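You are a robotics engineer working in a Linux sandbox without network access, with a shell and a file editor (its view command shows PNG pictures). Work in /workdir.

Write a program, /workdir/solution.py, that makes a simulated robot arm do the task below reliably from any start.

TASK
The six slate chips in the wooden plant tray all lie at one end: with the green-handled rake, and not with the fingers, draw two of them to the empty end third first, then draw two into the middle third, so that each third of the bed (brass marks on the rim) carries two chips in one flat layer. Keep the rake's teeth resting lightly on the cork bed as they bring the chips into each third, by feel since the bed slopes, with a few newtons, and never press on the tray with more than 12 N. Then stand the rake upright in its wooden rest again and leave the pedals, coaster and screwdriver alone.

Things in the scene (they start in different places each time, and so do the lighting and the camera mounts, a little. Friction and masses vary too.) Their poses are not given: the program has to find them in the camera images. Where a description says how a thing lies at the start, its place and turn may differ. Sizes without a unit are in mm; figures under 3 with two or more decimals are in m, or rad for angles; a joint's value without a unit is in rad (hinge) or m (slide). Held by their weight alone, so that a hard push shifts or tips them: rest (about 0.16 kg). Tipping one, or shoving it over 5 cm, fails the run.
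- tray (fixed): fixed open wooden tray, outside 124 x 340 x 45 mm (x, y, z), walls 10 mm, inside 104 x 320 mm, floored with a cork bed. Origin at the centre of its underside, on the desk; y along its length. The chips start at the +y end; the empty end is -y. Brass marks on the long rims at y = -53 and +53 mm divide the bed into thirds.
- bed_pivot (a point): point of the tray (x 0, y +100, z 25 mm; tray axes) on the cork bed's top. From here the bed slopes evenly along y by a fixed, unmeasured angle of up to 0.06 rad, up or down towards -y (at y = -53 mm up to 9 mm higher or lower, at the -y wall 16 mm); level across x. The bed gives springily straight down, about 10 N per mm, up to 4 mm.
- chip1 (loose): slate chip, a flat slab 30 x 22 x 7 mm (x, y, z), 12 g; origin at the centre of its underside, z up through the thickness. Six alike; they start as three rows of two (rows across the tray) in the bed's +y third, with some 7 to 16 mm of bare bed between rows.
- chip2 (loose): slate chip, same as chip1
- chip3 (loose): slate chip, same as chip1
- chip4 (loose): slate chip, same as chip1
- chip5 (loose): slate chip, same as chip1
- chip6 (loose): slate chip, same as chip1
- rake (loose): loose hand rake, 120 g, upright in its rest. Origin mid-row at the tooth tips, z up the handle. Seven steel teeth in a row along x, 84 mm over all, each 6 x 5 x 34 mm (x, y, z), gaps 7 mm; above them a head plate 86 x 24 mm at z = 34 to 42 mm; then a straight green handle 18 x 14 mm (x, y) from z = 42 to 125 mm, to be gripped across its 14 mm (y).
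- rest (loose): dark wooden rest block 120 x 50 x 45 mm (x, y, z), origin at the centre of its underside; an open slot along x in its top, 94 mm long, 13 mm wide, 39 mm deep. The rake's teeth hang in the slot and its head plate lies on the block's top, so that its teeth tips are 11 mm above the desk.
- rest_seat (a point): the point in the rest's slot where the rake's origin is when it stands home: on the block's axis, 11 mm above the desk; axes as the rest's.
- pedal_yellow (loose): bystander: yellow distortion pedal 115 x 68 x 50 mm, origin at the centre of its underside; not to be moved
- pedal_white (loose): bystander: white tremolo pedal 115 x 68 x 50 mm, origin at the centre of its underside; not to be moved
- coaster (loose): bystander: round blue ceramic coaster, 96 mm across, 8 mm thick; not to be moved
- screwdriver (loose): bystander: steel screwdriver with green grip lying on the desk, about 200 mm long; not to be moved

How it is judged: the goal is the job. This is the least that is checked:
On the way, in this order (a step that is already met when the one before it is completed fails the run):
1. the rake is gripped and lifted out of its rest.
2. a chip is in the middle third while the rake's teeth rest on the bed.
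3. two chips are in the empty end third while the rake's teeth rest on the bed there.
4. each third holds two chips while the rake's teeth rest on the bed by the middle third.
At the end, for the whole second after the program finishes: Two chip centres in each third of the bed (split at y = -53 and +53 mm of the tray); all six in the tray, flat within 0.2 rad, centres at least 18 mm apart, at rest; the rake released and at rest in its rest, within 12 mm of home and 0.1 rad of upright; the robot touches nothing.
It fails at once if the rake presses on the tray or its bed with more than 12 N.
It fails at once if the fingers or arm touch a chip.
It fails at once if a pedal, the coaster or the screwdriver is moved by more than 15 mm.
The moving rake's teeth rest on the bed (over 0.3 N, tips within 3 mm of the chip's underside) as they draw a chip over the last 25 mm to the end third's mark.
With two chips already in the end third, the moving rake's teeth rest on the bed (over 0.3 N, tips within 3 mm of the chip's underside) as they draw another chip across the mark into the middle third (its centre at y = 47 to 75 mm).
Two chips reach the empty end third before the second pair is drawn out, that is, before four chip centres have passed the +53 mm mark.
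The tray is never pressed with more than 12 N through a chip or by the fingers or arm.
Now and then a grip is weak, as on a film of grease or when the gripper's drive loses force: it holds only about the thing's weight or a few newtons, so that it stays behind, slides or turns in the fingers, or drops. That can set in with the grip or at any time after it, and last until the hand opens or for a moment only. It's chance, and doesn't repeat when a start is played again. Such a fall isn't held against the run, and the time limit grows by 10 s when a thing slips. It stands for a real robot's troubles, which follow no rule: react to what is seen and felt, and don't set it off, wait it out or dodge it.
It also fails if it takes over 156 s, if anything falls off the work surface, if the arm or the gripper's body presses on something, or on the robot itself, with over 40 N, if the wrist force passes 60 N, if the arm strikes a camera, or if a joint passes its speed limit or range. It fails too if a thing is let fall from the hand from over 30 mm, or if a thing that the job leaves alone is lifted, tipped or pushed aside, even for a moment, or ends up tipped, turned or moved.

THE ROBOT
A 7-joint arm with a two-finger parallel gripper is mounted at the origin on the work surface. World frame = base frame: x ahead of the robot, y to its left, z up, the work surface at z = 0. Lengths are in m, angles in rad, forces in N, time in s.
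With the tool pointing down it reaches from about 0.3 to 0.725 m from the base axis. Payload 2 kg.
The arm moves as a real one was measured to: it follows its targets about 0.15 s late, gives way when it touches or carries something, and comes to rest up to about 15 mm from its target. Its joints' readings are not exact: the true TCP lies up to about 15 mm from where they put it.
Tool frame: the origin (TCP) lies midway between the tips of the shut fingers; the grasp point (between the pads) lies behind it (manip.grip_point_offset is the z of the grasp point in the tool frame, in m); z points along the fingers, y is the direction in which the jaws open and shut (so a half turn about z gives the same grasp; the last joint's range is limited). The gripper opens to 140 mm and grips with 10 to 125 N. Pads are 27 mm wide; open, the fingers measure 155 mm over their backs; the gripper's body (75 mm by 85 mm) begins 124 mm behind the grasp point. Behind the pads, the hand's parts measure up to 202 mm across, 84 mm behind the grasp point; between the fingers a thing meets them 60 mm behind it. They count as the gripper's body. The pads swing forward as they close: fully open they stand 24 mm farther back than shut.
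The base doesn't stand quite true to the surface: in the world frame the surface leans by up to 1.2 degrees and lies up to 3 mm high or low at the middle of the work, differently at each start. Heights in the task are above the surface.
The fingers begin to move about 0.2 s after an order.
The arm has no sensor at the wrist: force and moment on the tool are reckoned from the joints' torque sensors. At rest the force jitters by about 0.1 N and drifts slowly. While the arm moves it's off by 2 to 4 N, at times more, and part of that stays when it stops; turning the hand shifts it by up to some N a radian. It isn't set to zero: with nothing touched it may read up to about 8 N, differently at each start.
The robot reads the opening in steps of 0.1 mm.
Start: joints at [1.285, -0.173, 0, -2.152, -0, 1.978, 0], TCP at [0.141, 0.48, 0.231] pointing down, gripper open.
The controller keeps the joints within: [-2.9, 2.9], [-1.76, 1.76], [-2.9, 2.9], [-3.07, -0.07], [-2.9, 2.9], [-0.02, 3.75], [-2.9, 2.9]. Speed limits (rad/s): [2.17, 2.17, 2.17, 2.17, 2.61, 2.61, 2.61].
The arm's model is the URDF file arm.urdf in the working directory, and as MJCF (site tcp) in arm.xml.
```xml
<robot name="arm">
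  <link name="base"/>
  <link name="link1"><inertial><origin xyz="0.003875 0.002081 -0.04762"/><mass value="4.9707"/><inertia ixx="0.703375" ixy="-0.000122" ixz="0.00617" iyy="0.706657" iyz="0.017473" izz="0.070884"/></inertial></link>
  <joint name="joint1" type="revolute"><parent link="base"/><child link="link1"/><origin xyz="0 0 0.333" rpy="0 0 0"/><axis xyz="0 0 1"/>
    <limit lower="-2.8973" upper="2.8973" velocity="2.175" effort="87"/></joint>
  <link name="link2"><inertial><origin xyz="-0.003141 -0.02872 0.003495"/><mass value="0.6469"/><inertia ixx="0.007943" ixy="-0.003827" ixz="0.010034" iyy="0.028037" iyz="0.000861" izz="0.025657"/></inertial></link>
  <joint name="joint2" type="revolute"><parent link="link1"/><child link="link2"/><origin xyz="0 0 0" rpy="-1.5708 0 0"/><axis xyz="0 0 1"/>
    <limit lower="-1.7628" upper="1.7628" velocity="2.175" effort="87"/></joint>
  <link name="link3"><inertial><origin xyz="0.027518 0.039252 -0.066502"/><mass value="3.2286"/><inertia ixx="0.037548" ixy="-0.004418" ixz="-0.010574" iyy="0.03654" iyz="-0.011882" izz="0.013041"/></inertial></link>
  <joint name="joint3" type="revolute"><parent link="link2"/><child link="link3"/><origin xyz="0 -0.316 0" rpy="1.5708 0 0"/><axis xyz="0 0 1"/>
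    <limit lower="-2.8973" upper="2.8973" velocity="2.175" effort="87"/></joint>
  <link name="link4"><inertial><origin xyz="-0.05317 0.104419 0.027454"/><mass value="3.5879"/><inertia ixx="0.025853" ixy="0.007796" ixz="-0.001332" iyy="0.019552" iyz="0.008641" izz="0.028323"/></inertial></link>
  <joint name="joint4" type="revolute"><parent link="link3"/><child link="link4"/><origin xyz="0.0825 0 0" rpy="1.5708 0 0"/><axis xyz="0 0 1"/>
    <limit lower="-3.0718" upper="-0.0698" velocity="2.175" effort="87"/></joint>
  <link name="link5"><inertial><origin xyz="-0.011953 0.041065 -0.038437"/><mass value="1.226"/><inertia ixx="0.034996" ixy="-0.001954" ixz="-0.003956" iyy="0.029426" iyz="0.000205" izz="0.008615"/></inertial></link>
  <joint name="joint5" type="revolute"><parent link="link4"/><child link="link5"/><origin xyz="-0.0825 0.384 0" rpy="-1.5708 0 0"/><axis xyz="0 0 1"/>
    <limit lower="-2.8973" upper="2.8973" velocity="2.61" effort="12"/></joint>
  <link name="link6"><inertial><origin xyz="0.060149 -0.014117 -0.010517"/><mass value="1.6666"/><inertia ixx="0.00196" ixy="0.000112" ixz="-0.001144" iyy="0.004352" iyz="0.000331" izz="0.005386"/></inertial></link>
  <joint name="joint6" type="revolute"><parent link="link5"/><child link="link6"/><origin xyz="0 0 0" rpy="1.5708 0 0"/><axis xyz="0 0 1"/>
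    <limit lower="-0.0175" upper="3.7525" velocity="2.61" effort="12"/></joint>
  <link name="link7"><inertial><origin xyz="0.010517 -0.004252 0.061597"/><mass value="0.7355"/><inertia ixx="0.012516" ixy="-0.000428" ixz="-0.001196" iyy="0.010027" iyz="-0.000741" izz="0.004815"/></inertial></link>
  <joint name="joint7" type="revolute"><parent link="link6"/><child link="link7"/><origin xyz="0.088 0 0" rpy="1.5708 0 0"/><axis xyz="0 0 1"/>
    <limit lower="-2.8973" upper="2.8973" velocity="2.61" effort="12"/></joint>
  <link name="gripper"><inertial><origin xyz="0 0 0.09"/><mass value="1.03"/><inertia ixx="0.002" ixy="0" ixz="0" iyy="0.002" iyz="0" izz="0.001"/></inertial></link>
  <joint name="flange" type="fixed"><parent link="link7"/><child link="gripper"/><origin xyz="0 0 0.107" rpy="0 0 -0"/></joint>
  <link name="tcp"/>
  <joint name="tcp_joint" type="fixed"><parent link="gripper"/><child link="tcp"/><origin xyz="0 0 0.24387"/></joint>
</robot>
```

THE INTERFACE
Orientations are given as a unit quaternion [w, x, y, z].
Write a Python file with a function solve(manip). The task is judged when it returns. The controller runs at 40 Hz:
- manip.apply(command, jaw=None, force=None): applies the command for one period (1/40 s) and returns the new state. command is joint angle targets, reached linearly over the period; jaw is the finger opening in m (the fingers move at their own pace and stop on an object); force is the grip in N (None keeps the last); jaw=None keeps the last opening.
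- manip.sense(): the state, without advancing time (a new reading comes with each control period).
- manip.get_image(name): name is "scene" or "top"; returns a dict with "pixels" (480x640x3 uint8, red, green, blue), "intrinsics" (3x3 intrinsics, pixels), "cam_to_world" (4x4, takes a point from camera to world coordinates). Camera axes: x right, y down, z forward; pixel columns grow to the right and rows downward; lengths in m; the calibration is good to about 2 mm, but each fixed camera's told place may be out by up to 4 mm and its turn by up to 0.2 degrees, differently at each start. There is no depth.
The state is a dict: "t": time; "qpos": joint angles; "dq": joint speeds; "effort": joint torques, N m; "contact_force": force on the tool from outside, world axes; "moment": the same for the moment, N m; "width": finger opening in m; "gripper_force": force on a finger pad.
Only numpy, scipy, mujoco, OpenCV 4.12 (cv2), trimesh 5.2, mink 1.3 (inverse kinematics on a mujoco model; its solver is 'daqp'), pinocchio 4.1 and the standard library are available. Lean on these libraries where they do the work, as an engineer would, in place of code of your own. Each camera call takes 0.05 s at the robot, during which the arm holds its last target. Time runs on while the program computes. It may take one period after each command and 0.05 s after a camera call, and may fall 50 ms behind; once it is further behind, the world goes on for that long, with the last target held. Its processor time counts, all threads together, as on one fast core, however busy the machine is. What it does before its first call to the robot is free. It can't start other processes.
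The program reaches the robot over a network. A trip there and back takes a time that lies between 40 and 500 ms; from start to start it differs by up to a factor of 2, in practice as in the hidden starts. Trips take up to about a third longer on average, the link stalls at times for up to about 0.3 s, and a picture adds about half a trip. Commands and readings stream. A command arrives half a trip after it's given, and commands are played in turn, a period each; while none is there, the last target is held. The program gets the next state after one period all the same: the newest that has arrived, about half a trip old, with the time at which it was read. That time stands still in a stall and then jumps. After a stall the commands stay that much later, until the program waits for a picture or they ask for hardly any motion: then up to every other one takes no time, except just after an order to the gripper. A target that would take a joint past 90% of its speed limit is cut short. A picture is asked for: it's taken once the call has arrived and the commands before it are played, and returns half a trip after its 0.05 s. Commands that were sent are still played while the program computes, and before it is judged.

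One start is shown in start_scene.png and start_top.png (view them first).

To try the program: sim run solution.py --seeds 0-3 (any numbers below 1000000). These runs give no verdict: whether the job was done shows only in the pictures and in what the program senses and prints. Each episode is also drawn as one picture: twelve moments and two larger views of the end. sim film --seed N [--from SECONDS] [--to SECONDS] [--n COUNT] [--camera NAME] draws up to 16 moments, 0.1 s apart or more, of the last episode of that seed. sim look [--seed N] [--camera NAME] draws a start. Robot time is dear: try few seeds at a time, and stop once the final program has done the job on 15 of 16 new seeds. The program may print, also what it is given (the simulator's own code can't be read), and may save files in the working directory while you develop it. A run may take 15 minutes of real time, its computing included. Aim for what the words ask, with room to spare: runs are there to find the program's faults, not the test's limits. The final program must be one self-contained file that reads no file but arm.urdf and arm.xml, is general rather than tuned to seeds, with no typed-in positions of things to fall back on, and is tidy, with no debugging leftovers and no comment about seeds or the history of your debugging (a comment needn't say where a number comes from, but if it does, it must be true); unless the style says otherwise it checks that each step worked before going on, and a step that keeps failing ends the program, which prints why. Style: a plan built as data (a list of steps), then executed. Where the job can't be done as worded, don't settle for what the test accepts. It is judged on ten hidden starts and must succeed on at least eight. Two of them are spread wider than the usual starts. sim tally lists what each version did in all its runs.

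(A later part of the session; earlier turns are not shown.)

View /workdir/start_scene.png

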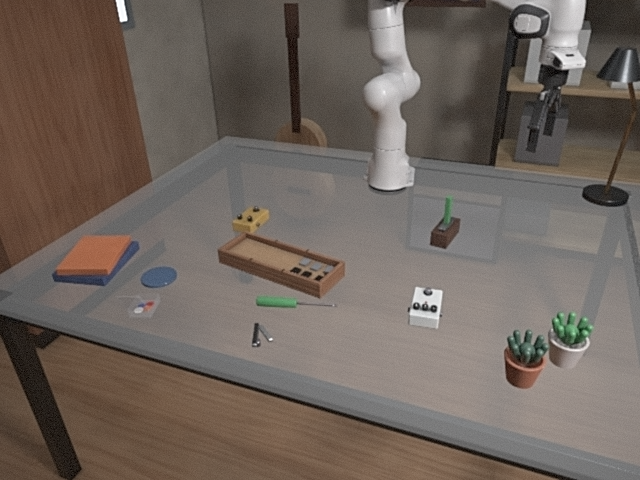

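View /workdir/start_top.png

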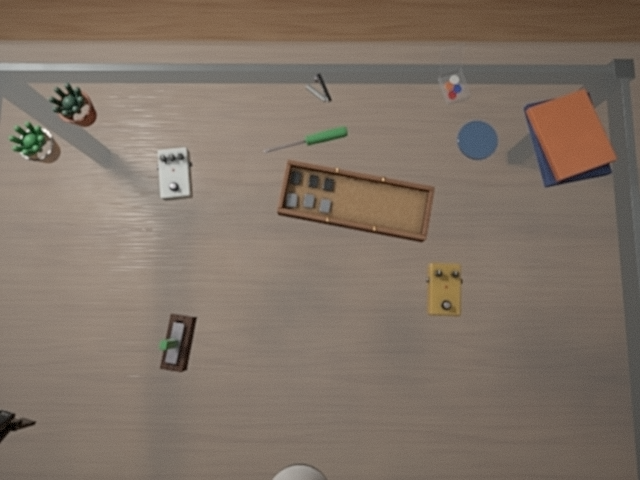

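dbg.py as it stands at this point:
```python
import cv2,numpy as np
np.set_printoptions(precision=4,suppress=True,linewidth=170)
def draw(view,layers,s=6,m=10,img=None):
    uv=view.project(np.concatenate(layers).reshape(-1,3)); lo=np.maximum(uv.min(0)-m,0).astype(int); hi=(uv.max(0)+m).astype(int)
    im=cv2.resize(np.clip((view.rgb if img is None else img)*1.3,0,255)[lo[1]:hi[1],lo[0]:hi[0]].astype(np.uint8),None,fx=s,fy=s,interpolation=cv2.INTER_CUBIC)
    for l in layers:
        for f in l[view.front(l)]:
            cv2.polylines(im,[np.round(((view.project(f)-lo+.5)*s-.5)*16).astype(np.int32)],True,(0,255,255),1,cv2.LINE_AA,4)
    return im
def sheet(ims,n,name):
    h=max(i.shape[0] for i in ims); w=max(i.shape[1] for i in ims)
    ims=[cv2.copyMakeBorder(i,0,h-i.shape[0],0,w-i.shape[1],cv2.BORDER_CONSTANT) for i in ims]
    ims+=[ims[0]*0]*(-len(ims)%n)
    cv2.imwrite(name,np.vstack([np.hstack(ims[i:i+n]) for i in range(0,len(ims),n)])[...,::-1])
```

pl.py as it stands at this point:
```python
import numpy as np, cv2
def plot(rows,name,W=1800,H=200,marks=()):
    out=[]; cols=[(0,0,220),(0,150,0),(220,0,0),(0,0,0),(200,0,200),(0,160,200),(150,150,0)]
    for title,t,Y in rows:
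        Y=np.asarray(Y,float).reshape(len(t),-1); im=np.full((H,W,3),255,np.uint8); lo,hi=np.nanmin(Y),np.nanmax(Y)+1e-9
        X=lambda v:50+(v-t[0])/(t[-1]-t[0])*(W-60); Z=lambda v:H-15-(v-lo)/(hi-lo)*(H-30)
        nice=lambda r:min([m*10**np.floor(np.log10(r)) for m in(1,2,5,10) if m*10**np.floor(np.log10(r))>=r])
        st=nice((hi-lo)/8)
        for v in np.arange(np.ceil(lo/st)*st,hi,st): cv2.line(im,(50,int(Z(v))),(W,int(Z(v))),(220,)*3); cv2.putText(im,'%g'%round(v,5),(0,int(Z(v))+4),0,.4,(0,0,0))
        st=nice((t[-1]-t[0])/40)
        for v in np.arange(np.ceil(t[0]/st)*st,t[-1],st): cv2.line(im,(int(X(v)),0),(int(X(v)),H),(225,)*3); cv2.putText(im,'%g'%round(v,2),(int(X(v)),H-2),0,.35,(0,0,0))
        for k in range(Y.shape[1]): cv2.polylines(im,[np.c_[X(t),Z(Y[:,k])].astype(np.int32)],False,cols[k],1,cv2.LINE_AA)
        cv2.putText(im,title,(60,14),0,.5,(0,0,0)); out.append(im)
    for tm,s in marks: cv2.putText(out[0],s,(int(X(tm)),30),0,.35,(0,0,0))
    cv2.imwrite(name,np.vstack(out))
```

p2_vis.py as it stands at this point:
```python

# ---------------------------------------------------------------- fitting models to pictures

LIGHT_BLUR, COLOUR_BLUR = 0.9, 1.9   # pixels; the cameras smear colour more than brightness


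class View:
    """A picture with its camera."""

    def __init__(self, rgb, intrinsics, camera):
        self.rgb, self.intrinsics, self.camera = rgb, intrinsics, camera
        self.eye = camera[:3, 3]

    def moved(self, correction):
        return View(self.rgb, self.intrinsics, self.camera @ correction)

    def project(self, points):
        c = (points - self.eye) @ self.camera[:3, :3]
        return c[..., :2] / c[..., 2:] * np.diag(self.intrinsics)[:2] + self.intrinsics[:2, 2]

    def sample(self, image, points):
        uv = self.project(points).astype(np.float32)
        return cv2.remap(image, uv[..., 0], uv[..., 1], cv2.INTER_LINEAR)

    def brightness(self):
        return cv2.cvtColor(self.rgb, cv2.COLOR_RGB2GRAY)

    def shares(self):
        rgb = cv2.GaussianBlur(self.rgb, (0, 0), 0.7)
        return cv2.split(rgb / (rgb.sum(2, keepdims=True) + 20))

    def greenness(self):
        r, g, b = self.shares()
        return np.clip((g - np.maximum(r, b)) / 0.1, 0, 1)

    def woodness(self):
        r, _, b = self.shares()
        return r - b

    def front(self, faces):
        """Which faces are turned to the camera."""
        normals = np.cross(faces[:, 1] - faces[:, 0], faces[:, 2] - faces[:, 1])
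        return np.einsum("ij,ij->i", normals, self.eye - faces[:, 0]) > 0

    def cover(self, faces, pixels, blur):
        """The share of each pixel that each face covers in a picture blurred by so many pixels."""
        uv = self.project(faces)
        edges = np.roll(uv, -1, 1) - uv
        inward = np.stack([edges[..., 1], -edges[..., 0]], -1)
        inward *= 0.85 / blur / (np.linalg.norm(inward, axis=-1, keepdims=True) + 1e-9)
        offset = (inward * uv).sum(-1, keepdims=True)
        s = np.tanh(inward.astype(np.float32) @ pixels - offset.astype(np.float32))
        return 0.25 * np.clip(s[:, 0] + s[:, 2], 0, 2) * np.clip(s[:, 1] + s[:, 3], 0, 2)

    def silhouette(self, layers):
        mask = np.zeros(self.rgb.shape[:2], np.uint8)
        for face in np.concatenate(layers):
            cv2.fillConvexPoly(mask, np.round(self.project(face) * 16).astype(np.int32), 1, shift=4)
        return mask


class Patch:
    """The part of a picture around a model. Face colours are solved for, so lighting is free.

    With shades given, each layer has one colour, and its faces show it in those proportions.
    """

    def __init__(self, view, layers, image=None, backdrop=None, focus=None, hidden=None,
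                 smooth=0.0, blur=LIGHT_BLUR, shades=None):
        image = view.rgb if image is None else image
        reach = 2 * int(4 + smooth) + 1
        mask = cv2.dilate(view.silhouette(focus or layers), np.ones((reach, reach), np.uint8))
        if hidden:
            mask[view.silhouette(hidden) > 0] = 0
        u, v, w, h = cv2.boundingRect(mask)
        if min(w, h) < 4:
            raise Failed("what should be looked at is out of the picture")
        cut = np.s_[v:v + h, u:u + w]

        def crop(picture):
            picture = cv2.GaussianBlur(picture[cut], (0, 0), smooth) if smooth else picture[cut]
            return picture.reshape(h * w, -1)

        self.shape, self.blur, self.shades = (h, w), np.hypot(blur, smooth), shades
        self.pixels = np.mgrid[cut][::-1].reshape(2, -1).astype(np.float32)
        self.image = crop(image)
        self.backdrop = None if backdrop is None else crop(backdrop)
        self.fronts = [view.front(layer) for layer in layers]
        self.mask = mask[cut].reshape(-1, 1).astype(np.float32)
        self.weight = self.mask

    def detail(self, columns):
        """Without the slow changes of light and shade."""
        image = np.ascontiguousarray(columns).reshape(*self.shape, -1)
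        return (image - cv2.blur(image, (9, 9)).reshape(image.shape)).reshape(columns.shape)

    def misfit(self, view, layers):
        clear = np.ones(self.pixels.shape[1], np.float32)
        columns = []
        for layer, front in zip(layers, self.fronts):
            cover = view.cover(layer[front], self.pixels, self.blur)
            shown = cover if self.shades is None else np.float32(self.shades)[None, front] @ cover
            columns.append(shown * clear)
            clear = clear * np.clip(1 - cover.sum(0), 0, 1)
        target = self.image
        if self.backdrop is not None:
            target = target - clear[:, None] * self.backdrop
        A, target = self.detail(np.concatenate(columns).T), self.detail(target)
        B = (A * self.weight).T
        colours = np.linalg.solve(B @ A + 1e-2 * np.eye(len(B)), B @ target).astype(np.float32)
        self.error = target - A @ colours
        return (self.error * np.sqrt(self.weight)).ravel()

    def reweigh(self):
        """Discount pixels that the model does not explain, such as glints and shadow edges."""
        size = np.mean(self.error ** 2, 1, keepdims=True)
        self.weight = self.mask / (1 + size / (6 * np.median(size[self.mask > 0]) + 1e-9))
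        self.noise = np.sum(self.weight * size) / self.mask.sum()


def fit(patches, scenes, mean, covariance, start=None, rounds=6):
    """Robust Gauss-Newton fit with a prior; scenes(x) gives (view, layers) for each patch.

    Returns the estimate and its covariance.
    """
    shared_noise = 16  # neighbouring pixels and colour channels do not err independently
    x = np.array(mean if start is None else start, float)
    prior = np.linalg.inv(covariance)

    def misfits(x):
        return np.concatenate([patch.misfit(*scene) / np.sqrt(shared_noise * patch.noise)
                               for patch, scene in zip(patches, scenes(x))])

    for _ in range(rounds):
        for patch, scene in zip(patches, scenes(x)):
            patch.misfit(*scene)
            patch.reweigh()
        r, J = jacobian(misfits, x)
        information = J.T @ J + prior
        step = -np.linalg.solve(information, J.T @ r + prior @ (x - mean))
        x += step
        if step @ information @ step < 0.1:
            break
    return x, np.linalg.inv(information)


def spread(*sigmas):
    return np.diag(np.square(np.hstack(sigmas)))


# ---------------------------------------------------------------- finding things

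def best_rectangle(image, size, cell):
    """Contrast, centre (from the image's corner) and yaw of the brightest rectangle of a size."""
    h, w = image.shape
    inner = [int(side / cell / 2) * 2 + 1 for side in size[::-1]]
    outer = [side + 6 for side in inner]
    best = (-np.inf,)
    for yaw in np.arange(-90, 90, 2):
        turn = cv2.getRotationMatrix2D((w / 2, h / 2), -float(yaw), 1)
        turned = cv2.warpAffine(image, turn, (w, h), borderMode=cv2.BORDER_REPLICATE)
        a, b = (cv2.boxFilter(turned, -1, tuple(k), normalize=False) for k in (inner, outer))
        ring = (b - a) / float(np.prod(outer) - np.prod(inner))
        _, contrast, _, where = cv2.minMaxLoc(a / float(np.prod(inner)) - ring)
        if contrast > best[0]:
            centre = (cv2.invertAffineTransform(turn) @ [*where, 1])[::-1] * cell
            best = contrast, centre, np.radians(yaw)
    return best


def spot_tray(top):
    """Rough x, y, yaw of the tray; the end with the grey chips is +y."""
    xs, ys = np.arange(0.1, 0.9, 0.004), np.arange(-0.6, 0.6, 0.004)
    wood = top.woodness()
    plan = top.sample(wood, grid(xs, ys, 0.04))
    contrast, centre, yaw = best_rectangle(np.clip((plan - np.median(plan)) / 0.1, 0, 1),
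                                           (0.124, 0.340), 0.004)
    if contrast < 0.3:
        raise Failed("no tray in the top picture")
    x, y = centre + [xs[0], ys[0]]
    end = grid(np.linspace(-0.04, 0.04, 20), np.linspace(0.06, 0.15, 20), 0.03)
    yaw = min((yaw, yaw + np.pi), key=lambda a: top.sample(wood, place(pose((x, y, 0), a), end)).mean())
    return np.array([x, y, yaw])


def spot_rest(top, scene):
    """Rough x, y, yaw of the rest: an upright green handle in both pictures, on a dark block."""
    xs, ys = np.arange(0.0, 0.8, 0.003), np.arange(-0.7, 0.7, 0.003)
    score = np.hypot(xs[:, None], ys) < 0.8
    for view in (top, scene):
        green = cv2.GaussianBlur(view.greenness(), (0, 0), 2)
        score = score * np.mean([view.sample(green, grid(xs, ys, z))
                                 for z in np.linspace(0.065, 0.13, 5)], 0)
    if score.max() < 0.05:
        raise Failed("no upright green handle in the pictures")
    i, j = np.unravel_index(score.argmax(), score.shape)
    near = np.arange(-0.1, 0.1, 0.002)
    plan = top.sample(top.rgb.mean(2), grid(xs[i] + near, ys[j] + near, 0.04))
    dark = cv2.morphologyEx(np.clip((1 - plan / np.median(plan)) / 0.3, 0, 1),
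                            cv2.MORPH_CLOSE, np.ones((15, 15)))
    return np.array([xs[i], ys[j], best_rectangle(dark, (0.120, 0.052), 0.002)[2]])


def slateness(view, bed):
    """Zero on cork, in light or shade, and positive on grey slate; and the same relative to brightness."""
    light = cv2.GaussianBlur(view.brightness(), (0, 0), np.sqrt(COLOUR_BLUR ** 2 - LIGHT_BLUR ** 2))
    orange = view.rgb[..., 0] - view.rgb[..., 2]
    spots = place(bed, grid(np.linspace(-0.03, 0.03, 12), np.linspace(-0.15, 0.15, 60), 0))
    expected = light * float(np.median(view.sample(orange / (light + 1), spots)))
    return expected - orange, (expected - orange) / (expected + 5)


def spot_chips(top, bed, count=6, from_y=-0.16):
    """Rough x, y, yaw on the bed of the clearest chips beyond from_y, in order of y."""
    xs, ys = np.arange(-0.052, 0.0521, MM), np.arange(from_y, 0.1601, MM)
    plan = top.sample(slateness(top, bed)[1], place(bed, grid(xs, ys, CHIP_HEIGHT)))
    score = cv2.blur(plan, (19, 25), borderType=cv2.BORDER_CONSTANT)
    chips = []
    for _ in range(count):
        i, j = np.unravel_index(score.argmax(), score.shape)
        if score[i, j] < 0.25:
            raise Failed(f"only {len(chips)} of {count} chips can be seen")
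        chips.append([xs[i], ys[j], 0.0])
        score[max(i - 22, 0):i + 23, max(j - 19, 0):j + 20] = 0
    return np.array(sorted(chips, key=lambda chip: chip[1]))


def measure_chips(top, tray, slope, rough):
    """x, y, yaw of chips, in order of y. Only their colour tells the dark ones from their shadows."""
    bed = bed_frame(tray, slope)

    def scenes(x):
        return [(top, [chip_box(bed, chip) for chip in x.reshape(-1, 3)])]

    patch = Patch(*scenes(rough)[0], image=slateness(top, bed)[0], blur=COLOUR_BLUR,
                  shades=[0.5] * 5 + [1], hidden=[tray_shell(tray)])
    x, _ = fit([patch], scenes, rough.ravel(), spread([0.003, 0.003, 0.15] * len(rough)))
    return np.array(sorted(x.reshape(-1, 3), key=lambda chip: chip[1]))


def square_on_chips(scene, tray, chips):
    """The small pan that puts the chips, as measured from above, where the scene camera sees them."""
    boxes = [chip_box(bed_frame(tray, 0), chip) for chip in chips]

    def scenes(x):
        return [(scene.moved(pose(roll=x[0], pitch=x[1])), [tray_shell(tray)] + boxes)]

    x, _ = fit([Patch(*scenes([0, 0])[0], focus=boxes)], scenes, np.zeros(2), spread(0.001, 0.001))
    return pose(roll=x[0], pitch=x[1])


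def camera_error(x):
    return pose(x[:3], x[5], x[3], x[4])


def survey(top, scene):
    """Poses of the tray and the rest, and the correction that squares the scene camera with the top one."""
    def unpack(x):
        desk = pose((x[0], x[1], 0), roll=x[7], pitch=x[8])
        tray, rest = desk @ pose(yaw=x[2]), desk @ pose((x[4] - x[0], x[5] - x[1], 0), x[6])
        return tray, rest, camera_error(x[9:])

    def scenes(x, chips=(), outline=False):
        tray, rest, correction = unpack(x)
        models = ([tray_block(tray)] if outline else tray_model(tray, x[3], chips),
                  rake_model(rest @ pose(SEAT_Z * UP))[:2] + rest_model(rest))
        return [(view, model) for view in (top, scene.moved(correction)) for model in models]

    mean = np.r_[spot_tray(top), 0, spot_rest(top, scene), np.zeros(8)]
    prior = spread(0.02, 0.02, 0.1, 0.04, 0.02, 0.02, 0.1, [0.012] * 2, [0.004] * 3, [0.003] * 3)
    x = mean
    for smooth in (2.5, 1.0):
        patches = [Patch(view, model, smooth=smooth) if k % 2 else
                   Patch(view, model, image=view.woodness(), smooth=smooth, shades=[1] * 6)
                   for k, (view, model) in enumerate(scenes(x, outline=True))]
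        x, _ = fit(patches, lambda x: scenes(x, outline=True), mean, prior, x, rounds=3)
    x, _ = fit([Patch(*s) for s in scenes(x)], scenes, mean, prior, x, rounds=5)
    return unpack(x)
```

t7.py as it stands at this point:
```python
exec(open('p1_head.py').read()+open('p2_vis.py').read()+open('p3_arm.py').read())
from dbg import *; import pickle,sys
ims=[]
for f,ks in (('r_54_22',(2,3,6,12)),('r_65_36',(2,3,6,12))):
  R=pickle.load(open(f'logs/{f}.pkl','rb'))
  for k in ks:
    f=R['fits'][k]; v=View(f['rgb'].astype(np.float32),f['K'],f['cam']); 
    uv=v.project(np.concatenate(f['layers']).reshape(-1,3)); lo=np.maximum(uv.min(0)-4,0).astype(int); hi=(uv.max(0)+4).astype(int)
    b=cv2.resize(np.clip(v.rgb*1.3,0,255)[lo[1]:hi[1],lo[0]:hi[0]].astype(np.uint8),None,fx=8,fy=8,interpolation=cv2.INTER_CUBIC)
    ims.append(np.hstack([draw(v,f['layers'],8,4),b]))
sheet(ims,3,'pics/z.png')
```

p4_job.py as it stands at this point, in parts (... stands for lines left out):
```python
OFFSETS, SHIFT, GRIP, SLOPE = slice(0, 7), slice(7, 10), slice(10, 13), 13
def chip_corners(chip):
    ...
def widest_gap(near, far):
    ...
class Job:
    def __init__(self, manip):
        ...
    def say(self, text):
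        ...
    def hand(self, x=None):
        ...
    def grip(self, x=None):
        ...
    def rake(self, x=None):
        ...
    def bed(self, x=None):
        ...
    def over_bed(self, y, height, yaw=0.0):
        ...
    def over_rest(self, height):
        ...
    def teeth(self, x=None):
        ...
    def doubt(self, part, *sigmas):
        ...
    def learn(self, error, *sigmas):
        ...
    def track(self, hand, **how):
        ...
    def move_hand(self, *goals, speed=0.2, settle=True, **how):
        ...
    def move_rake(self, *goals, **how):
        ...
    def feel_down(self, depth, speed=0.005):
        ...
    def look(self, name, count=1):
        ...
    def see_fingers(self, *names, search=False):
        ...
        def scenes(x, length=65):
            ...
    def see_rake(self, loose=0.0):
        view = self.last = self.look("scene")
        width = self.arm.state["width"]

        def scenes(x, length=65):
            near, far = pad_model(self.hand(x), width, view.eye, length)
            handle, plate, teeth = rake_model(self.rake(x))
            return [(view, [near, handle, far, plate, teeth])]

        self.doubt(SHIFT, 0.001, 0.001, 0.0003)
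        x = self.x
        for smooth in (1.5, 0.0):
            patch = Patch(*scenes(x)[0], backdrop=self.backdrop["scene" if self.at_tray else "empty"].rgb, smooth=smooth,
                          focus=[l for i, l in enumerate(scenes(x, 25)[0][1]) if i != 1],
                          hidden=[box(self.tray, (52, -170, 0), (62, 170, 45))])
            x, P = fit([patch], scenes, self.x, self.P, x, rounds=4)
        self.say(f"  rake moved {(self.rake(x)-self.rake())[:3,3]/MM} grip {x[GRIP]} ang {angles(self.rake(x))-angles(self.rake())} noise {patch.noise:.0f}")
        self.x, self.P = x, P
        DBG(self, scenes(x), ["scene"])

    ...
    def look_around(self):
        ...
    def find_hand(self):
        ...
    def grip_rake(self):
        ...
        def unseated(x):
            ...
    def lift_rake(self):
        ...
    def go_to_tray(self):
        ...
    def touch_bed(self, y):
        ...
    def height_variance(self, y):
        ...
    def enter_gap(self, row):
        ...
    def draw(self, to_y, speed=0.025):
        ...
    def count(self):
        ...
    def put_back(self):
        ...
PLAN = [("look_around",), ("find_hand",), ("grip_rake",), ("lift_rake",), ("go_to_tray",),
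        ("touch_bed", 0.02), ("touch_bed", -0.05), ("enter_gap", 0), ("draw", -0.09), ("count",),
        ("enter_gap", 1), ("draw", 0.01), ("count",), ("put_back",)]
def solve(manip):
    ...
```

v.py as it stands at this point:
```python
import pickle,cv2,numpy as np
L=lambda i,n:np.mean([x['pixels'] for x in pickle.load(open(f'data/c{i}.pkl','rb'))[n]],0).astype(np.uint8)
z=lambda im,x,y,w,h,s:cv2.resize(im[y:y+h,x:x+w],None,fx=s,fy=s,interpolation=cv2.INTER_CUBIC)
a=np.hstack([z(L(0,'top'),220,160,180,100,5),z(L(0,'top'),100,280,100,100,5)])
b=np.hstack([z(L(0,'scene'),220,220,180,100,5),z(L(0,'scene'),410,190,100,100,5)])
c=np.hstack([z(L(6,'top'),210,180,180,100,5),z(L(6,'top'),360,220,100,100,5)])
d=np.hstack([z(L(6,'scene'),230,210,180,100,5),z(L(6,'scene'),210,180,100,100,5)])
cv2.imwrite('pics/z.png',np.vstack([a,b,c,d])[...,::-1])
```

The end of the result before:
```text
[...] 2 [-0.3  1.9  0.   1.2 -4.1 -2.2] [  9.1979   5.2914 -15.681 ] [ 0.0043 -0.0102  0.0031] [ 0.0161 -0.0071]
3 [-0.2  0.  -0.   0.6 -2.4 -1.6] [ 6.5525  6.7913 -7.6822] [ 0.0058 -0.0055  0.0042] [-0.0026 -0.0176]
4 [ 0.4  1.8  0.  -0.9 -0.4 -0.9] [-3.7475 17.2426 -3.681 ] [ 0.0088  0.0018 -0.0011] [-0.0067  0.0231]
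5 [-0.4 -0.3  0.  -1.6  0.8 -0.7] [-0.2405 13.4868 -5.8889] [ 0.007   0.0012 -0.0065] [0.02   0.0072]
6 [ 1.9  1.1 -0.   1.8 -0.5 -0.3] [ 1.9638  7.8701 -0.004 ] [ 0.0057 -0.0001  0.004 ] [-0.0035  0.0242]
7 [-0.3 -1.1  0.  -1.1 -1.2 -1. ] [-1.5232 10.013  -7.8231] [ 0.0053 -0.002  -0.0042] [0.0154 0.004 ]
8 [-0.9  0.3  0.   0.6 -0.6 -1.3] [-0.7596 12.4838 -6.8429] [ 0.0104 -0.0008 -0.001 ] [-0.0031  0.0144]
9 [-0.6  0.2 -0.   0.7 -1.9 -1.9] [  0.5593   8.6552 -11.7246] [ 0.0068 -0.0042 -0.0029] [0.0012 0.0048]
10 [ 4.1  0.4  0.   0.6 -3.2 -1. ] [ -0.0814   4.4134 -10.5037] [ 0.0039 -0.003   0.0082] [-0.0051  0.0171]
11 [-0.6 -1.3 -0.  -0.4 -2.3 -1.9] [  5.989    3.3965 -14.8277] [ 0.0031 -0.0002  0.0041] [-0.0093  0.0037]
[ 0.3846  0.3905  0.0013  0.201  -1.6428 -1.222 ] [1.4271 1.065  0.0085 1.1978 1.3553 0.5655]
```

```bash
cd /workdir; python - <<'E'
s=open('p2_vis.py').read()
s=s.replace("return tray, rest, camera_error(x[9:])","return tray, rest, pose(roll=x[9], pitch=x[10])")
s=s.replace("np.zeros(8)]","np.zeros(4)]").replace("[0.012] * 2, [0.004] * 3, [0.003] * 3)","[0.008] * 2, [0.005] * 2)")
open('p2_vis.py','w').write(s)
E
cat > rp.py <<'E'
import sys,pickle,glob
from dbg import *
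src=''.join(open(f).read() for f in ('p1_head.py','p2_vis.py','p3_arm.py','p4_job.py'))
def run(f,subs=(),gamma=1,verbose=False):
    s=src
    for a,b in subs:
        assert a in s,a; s=s.replace(a,b)
    G={'DBG':lambda *a:None}; exec(s,G); R=pickle.load(open(f,'rb')); shots=list(R['shots'])
    class M:
        st=shots[0][2]
        def sense(m): return m.st
        def get_image(m,n):
            k,r,m.st=shots.pop(0); assert k==n
            return dict(r,pixels=r['pixels'] if gamma==1 else 160*(r['pixels']/160.)**gamma)
    j=G['Job'](M()); 
    if not verbose: j.say=lambda t:None
    j.look_around(); j.see_fingers('top','scene',search=True); j.see_fingers('scene')
    L=R['log']; k=next(i for i,l in enumerate(L) if l['gripper_force']>30 and l['width']>.01); j.arm.state=L[k+5]; qg=j.arm.state
    j.doubt(G['GRIP'],.01,.01,.1)
    def uns(x):
        T=G['between'](j.over_rest(0),j.rake(x)); return T[0,3],T[2,3],G['angles'](T)[1]
    j.learn(uns,.001,.0005,.005); j.at_tray=True; j.doubt(G['SHIFT'],[.0015]*3); j.see_rake(); out=[]
    def touch():
        j.arm.state=shots[0][2]; out.append(j.teeth()[2]*1e3); j.learn(lambda x:j.teeth(x)[2]+.0004,.0003); j.see_rake()
    touch();touch(); b=[]
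    for row in (0,1):
        j.see_rake(); touch(); x0,P0=j.x.copy(),j.P.copy(); j.arm.state=shots[0][2]; yfk=j.teeth()[1]; j.see_rake(); y=j.teeth()[1]
        top=j.look('top'); ch=G['measure_chips'](top,j.tray,j.x[13],G['spot_chips'](top,j.bed())); t=ch[2*row:2*row+2,1].mean()+.0135; b+=[(t-yfk)*1e3,(t-y)*1e3]
    j.arm.state=qg; e=G['between'](j.over_rest(0),j.rake())[:3,3]*1e3
    return np.r_[b,out,e,G['angles'](j.tray)[:2]*1e3,G['angles'](j.scene_correction)[:2]*1e3,G['angles'](j.chip_correction)[:2]*1e3],j
if __name__=='__main__':
    np.set_printoptions(precision=1)
    lum=[('backdrop=self.backdrop["scene" if self.at_tray else "empty"].rgb','image=view.brightness(),backdrop=self.backdrop["scene"].brightness()')]
    for name,kw in [('base',{}),('luma',dict(subs=lum)),('gamma',dict(gamma=2.0))]:
        print(name,' b(fk,vis)x2 | touch z x4 | grasp pose err | lean | corr | pan')
        for f in ('r_54_22','r_65_36','r_45_33','r_65_37'): print('  ',run(f'logs/{f}.pkl',**kw)[0])
E
OMP_NUM_THREADS=1 python rp.py
```

```text
base  b(fk,vis)x2 | touch z x4 | grasp pose err | lean | corr | pan
   [ 3.4  3.2  3.7  3.6 -2.7 -1.9  0.5 -0.4 -2.1 -3.7 -1.4 16.2  3.  -8.  -1.6  0.6 -0.4]
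   [ 1.6  1.1  1.   0.8  2.4 -1.3 -0.2 -0.9 -3.6 -1.5 -0.6 11.6 -3.8  4.   4.8  1.5 -0.1]
   [  1.7   1.7   1.6   1.6  -2.9  -0.7  -0.6  -0.9   2.   -0.1   0.7  21.1 -10.1   0.5  -2.3   0.6  -0. ]
   [  1.6   2.2   1.1   1.4   2.6  -0.2  -0.9  -0.9   0.4  -0.1  -1.6   3.6 -22.9   1.2  -0.7   0.6  -0.2]
luma  b(fk,vis)x2 | touch z x4 | grasp pose err | lean | corr | pan
   [ 3.3  3.   3.6  3.4 -2.6 -2.   0.2 -0.6 -1.5 -3.5 -0.6 16.2  3.  -8.  -1.6  0.6 -0.4]
   [ 1.6  1.2  1.   0.8  2.3 -1.5 -0.4 -0.8 -4.  -1.2  0.1 11.6 -3.8  4.   4.8  1.5 -0.1]
   [  2.1   2.    2.    1.9  -2.7  -0.7  -0.8  -0.9   1.1   0.1   0.6  21.1 -10.1   0.5  -2.3   0.6  -0. ]
   [  2.    2.5   1.4   1.6   3.2  -0.7  -0.5  -0.8   0.3   0.2  -1.5   3.6 -22.9   1.2  -0.7   0.6  -0.2]
gamma  b(fk,vis)x2 | touch z x4 | grasp pose err | lean | corr | pan
   [402.6 403.5 578.5 578.6  -7.7  -5.    7.    3.7  -9.1  -2.5  -5.9  -7.9   2.7  -6.4  -1.1  -1.1   0.2]
   [414.7 414.9 600.7 600.9  -9.5  -1.3  -0.1  -0.8  -3.8   1.9  -4.2  -8.6  18.7  -1.3   4.8  -0.9   1.6]
   [415.1 415.4 594.7 594.6  -7.4  -3.6   4.1   1.6  -6.   -0.   -3.6 -12.   13.8  -0.5  -2.    0.5  -0.6]
   [309.2 308.4 488.3 487.9   4.2   2.3  -4.7  -3.4  -4.2  -2.3  -1.9  -8.4  18.6   0.9  -0.2   2.1  -1.9]
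```

```bash
cd /workdir; python - <<'E'
import pickle; from dbg import *
ims=[]
for f in ('r_54_22','r_65_36','r_45_33','r_65_37'):
    R=pickle.load(open(f'logs/{f}.pkl','rb')); ims.append([s[1]['pixels'] for s in R['shots'] if s[0]=='top'][3])
sheet([cv2.resize(i[80:400,20:420],None,fx=2,fy=2) for i in ims],2,'pics/z.png')
s=open('p4_job.py').read()
s=s[:s.index('PLAN = ')]+'''
    def wall(self, y, d):
        d=np.array(d,float); self.move_rake(self.over_bed(self.teeth()[1],0.013),self.over_bed(y,0.013),speed=0.1); self.see_rake(); self.move_rake(self.over_bed(y,0.011))
        self.arm.restart(); s=self.hand(); D=self.tray[:3,:3]@d
        for i in range(120): self.track(pose(D*(i+1)/120)@s)
        self.arm.settle(); self.say(f"WALL {d} teeth {self.teeth()/MM} {angles(between(self.tray,self.rake()))}")
        self.see_rake(); self.say(f"   after look {self.teeth()/MM}")
        self.move_rake(self.over_bed(y,0.013))

PLAN = [("look_around",), ("find_hand",), ("grip_rake",), ("lift_rake",), ("go_to_tray",),
        ("touch_bed", 0.02), ("touch_bed", -0.05), ("wall",-0.147,(0,-.018,0)),("wall",0.03,(.018,0,0)),("wall",0.03,(-.018,0,0)),("wall",0.147,(0,.018,0))]
'''+s[s.index('def solve'):]
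open('e3.py','w').write(''.join(open(f).read() for f in ('p1_head.py','p2_vis.py','p3_arm.py'))+s+open('p9_rec.py').read().replace("logs/r_","logs/w_"))
E
sim run e3.py --seeds 0,2
```

View /workdir/pics/z.png

```text
seed 0: ran (80.83 s, 1.51 s of it while the program computed)
  peaks (forces smoothed over 0.04 s; joint_speed as a share of its limit): {'wrist_N': 4.73, 'joint_speed': 0.44}
  printed:
       0.0 s  look_around []
       3.1 s  pan [ 0.824 -0.514  0.   ] lag 0.76 tray [0.54 0.02 0.  ] rest [0.415 0.225 0.003]
       3.1 s  find_hand []
       8.3 s    fingers moved [-3.889 10.037 -6.815]
       8.3 s  grip_rake []
      12.0 s    fingers moved [ 0.677 -1.573  0.275]
      13.2 s    hand at [-0.1    0.392  0.136] [ 0.  0. -0.]
      14.6 s    width 0.013231000000000001 58.27889442443848
      14.6 s  lift_rake []
      17.0 s    width 0.013231000000000001 58.28048765659332
      17.0 s  go_to_tray []
      20.7 s    rake moved [-0.536 -1.244  0.515] grip [-0.     0.001 -0.001] ang [ 0.002 -0.002 -0.002] noise 40
      20.7 s  touch_bed [0.02]
      20.7 s    clear 11.3
      27.3 s    gone 17.9 held 4.2 F 4.6 teeth [ 0.897 19.448 -3.011]
      28.1 s    rake moved [ 0.367 -0.675  0.217] grip [-0.     0.001 -0.001] ang [ 0.001 -0.    -0.   ] noise 43
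      28.1 s    slope 0.0278
      28.1 s  touch_bed [-0.05]
      28.1 s    clear 5.5
      33.7 s    gone 10.9 held 3.9 F 4.5 teeth [  0.519 -50.719  -2.013]
      34.5 s    rake moved [ 0.314  0.262 -0.118] grip [ 0.     0.001 -0.002] ang [ 0. -0.  0.] noise 39
      34.5 s    slope 0.0442
      34.5 s  wall [-0.147, (0, -0.018, 0)]
      38.3 s    rake moved [0.872 0.558 0.05 ] grip [ 0.     0.001 -0.002] ang [ 0.001  0.    -0.002] noise 49
      43.5 s  WALL [ 0.    -0.018  0.   ] teeth [  -0.769 -159.313   11.449] [ 0.003 -0.    -0.003]
      44.4 s    rake moved [0.714 1.052 0.001] grip [-0.     0.001 -0.002] ang [ 0.001  0.001 -0.001] noise 42
      44.4 s     after look [  -0.314 -158.151   11.193]
      45.8 s  wall [0.03, (0.018, 0, 0)]
      50.0 s    rake moved [-1.609 -1.059  0.459] grip [ 0.     0.001 -0.002] ang [ 0.     0.    -0.001] noise 42
      55.1 s  WALL [0.018 0.    0.   ] teeth [ 9.645 29.265  9.242] [-0.005  0.018  0.001]
      56.0 s    rake moved [-0.009  0.407  0.175] grip [ 0.     0.001 -0.002] ang [ 0.001 -0.    -0.   ] noise 42
      56.0 s     after look [ 9.573 29.643  9.373]
      57.4 s  wall [0.03, (-0.018, 0, 0)]
      60.1 s    rake moved [-0.602 -0.239  0.026] grip [ 0.     0.001 -0.003] ang [ 0.001 -0.    -0.   ] noise 41
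      65.3 s  WALL [-0.018  0.     0.   ] teeth [-11.916  30.303  10.615] [ 0.002 -0.011 -0.   ]
      66.2 s    rake moved [ 0.279 -0.34  -0.008] grip [ 0.     0.001 -0.004] ang [ 0.    -0.001  0.   ] noise 40
      66.2 s     after look [-11.574  29.994  10.578]
      67.5 s  wall [0.147, (0, 0.018, 0)]
      71.3 s    rake moved [-0.723  0.654  0.309] grip [ 0.     0.001 -0.004] ang [ 0.001 -0.     0.001] noise 46
      76.5 s  WALL [0.    0.018 0.   ] teeth [ -0.25  157.677   9.557] [-0.01   0.004 -0.006]
      77.4 s    rake moved [-0.836 -0.711 -0.047] grip [ 0.     0.001 -0.005] ang [-0. -0. -0.] noise 48
      77.4 s     after look [ -0.905 156.852   9.564]
    logs/w_54_23.pkl
seed 2: ran (78.23 s, 1.48 s of it while the program computed)
  peaks (forces smoothed over 0.04 s; joint_speed as a share of its limit): {'wrist_N': 5.49, 'joint_speed': 0.45}
  printed:
       0.0 s  look_around []
       2.8 s  pan [ 0.876 -0.007 -0.   ] lag 0.70 tray [0.449 0.061 0.   ] rest [0.368 0.332 0.004]
       2.8 s  find_hand []
       7.6 s    fingers moved [-5.277  6.022 -3.398]
       7.6 s  grip_rake []
      11.1 s    fingers moved [ 1.428 -1.59  -0.131]
      12.2 s    hand at [-0.036  0.188  0.258] [-0.002 -0.001  0.001]
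      13.6 s    width 0.013231000000000001 58.3057576417923
      13.6 s  lift_rake []
      15.9 s    width 0.013231000000000001 58.255051374435425
      15.9 s  go_to_tray []
      19.8 s    rake moved [-1.244  1.436 -0.63 ] grip [-0.    -0.     0.002] ang [0.    0.002 0.007] noise 38
      19.8 s  touch_bed [0.02]
      19.8 s    clear 11.3
      26.4 s    gone 18.0 held 4.5 F 5.2 teeth [ 0.308 19.296 -2.945]
      27.2 s    rake moved [ 0.927 -0.748  0.477] grip [-0.     0.     0.004] ang [ 0.001  0.003 -0.002] noise 49
      27.2 s    slope 0.0228
      27.2 s  touch_bed [-0.05]
      27.2 s    clear 5.5
      32.6 s    gone 10.1 held 4.2 F 3.6 teeth [  0.489 -50.607  -0.839]
      33.5 s    rake moved [0.171 0.033 0.498] grip [0.    0.    0.004] ang [ 0.001  0.001 -0.003] noise 44
      33.5 s    slope 0.0241
      33.5 s  wall [-0.147, (0, -0.018, 0)]
      37.0 s    rake moved [ 1.258  1.359 -0.152] grip [0.    0.    0.005] ang [ 0.     0.002 -0.001] noise 39
      42.1 s  WALL [ 0.    -0.018  0.   ] teeth [  -0.314 -157.959   10.977] [ 0.007 -0.001 -0.004]
      42.9 s    rake moved [ 0.04   1.333 -0.281] grip [-0.    -0.     0.005] ang [0.001 0.001 0.001] noise 37
      42.9 s     after look [  -0.509 -156.673   10.888]
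      44.2 s  wall [0.03, (0.018, 0, 0)]
      48.4 s    rake moved [-2.208 -1.559  0.151] grip [-0.    -0.     0.004] ang [-0.     0.     0.001] noise 46
      53.6 s  WALL [0.018 0.    0.   ] teeth [ 9.277 28.679  9.087] [-0.007  0.018  0.002]
      54.5 s    rake moved [-0.236  0.196 -0.109] grip [-0.    -0.     0.006] ang [0.    0.002 0.001] noise 42
      54.5 s     after look [ 9.011 28.844  8.963]
      55.7 s  wall [0.03, (-0.018, 0, 0)]
      58.1 s    rake moved [-0.556 -0.487  0.025] grip [-0.    -0.     0.006] ang [ 0.    -0.     0.002] noise 43
      63.4 s  WALL [-0.018  0.     0.   ] teeth [-12.891  30.402  11.762] [ 0.003 -0.006 -0.002]
      64.2 s    rake moved [ 0.455 -0.137 -0.075] grip [-0.    -0.     0.006] ang [0.    0.    0.001] noise 49
      64.2 s     after look [-12.428  30.326  11.706]
      65.6 s  wall [0.147, (0, 0.018, 0)]
      69.2 s    rake moved [ 0.436  1.032 -0.19 ] grip [ 0.    -0.     0.007] ang [0.001 0.    0.   ] noise 49
      74.3 s  WALL [0.    0.018 0.   ] teeth [ -1.138 158.195   9.792] [-0.01   0.006 -0.003]
      75.1 s    rake moved [-1.334 -1.045  0.031] grip [ 0.    -0.     0.005] ang [-0.    -0.001  0.   ] noise 52
      75.1 s     after look [ -2.27  156.942   9.908]
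    logs/w_45_33.pkl
seed 0 drawn, picture: /workdir/pics/film_21_0.png
seed 2 drawn, picture: /workdir/pics/film_21_2.png
2 run
```

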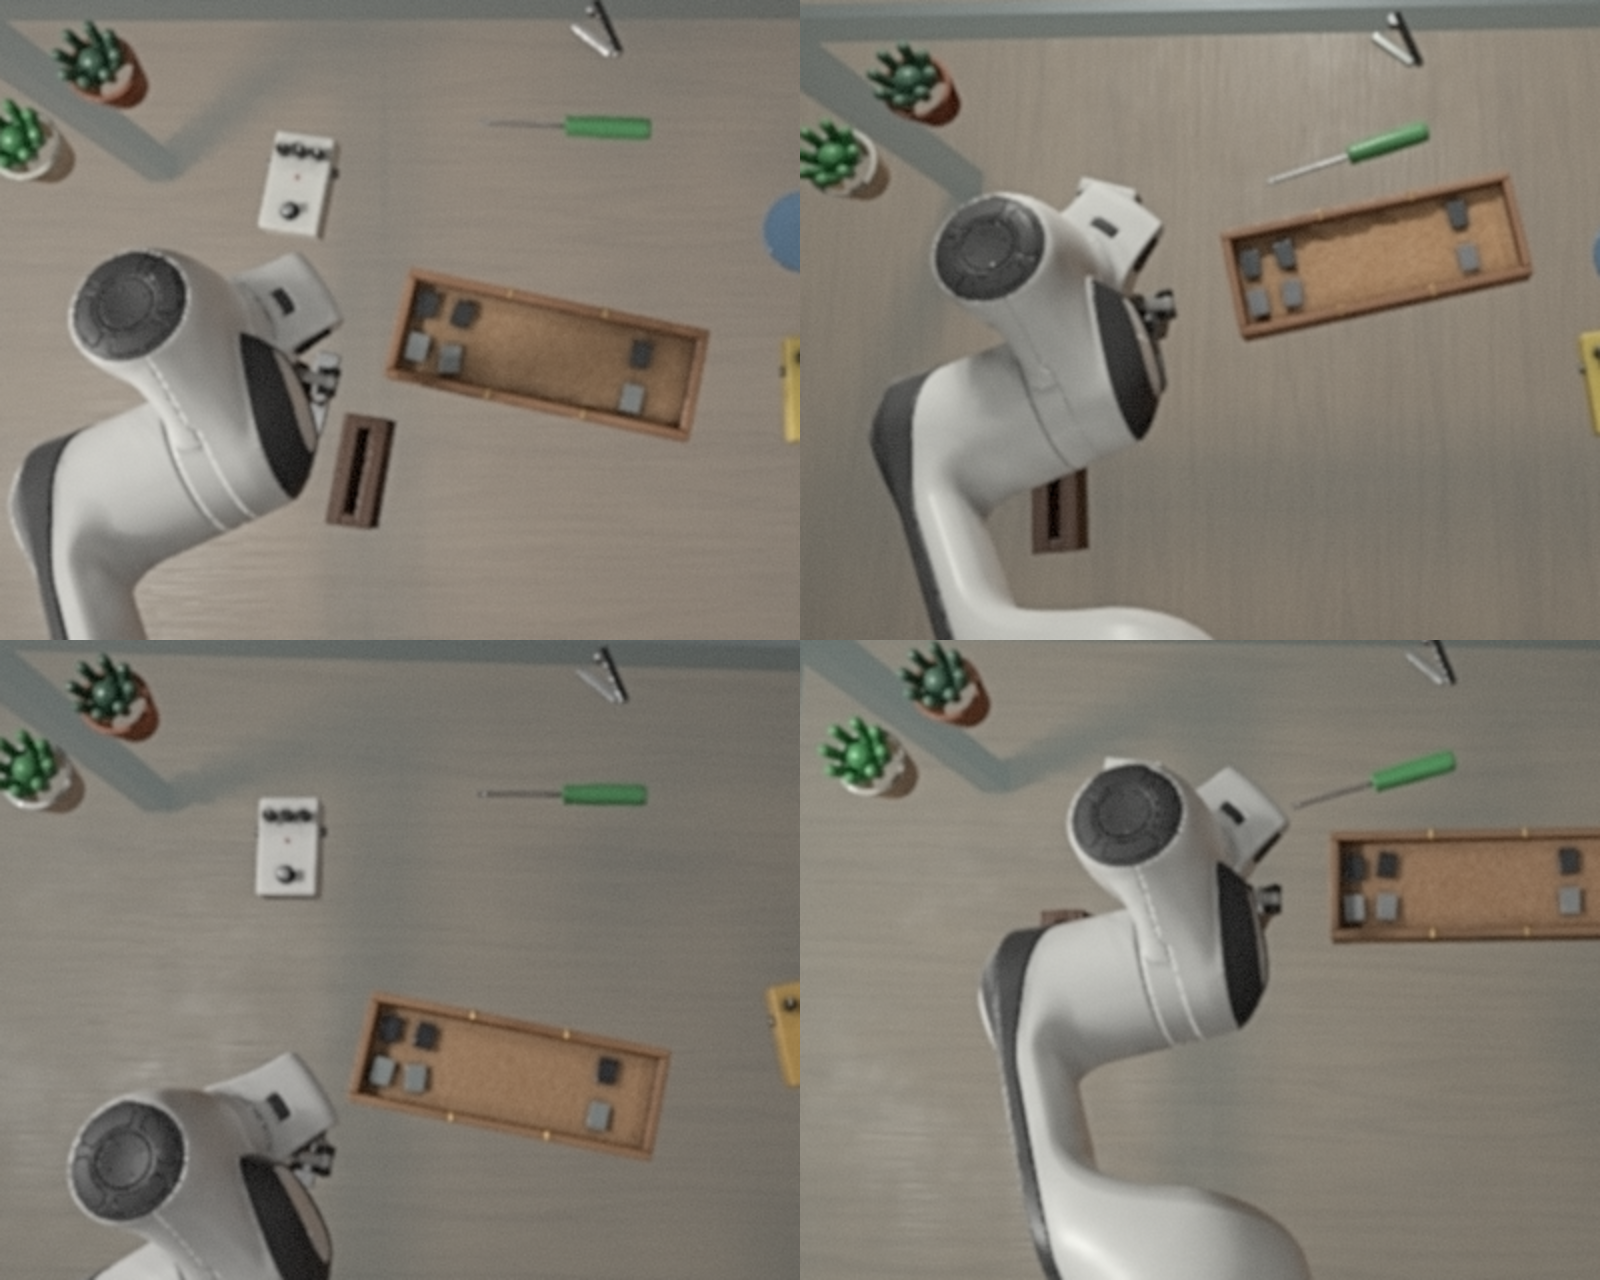

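```bash
cd /workdir; python - <<'E'
import pickle; from dbg import *; from pl import plot
R=pickle.load(open('logs/r_65_37.pkl','rb')); L=[l for l in R['log'] if 12<l['t']<22]; g=lambda k:np.array([l[k] for l in L]); t=g('t')
plot([('F',t,g('contact_force')),('w',t,np.clip(g('width'),0,.014)*1e3),('gf',t,np.clip(g('gripper_force'),0,70)),('dq',t,g('dq'))],'pics/p.png')
for f in ('r_54_22','r_65_36','r_45_33','r_65_37'):
    R=pickle.load(open(f'logs/{f}.pkl','rb')); print(f,sorted({(round(l['width']*1e3,2),round(l['gripper_force'])) for l in R['log'] if l['gripper_force']>0}))
E
sim tally
```

View /workdir/pics/p.png

```text
r_54_22 [(13.23, 58), (13.23, 59), (13.23, 60), (13.23, 61)]
r_65_36 [(13.23, 58), (13.23, 59)]
r_45_33 [(13.23, 58), (13.23, 59)]
r_65_37 [(13.1, 60), (13.23, 57), (13.23, 58), (13.23, 60), (13.49, 42), (13.76, 18), (13.89, 9), (13.89, 12)]
version 1, cap.py: 2 runs, on seeds 0-1; peak wrist force 0 N, highest fall 0 mm, largest shift of a thing to be left alone 0 mm
version 2, cap.py: 10 runs, on seeds 2-11; peak wrist force 0 N, highest fall 0 mm, largest shift of a thing to be left alone 0 mm
version 3, e1.py: 1 runs, on seeds 0; peak wrist force 2 N, highest fall 0 mm, largest shift of a thing to be left alone 0 mm
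version 4, e2.py: 1 runs, on seeds 1; peak wrist force 7 N, highest fall 0 mm, largest shift of a thing to be left alone 0 mm
version 5, dev.py: 1 runs, on seeds 0; peak wrist force 5 N, highest fall 0 mm, largest shift of a thing to be left alone 0 mm
version 6, dev.py: 4 runs, on seeds 0-3; peak wrist force 26 N, highest fall 2 mm, largest shift of a thing to be left alone 0 mm
version 7, e3.py: 2 runs, on seeds 0,2; peak wrist force 6 N, highest fall 0 mm, largest shift of a thing to be left alone 0 mm
The program as it stands hasn't run.
```

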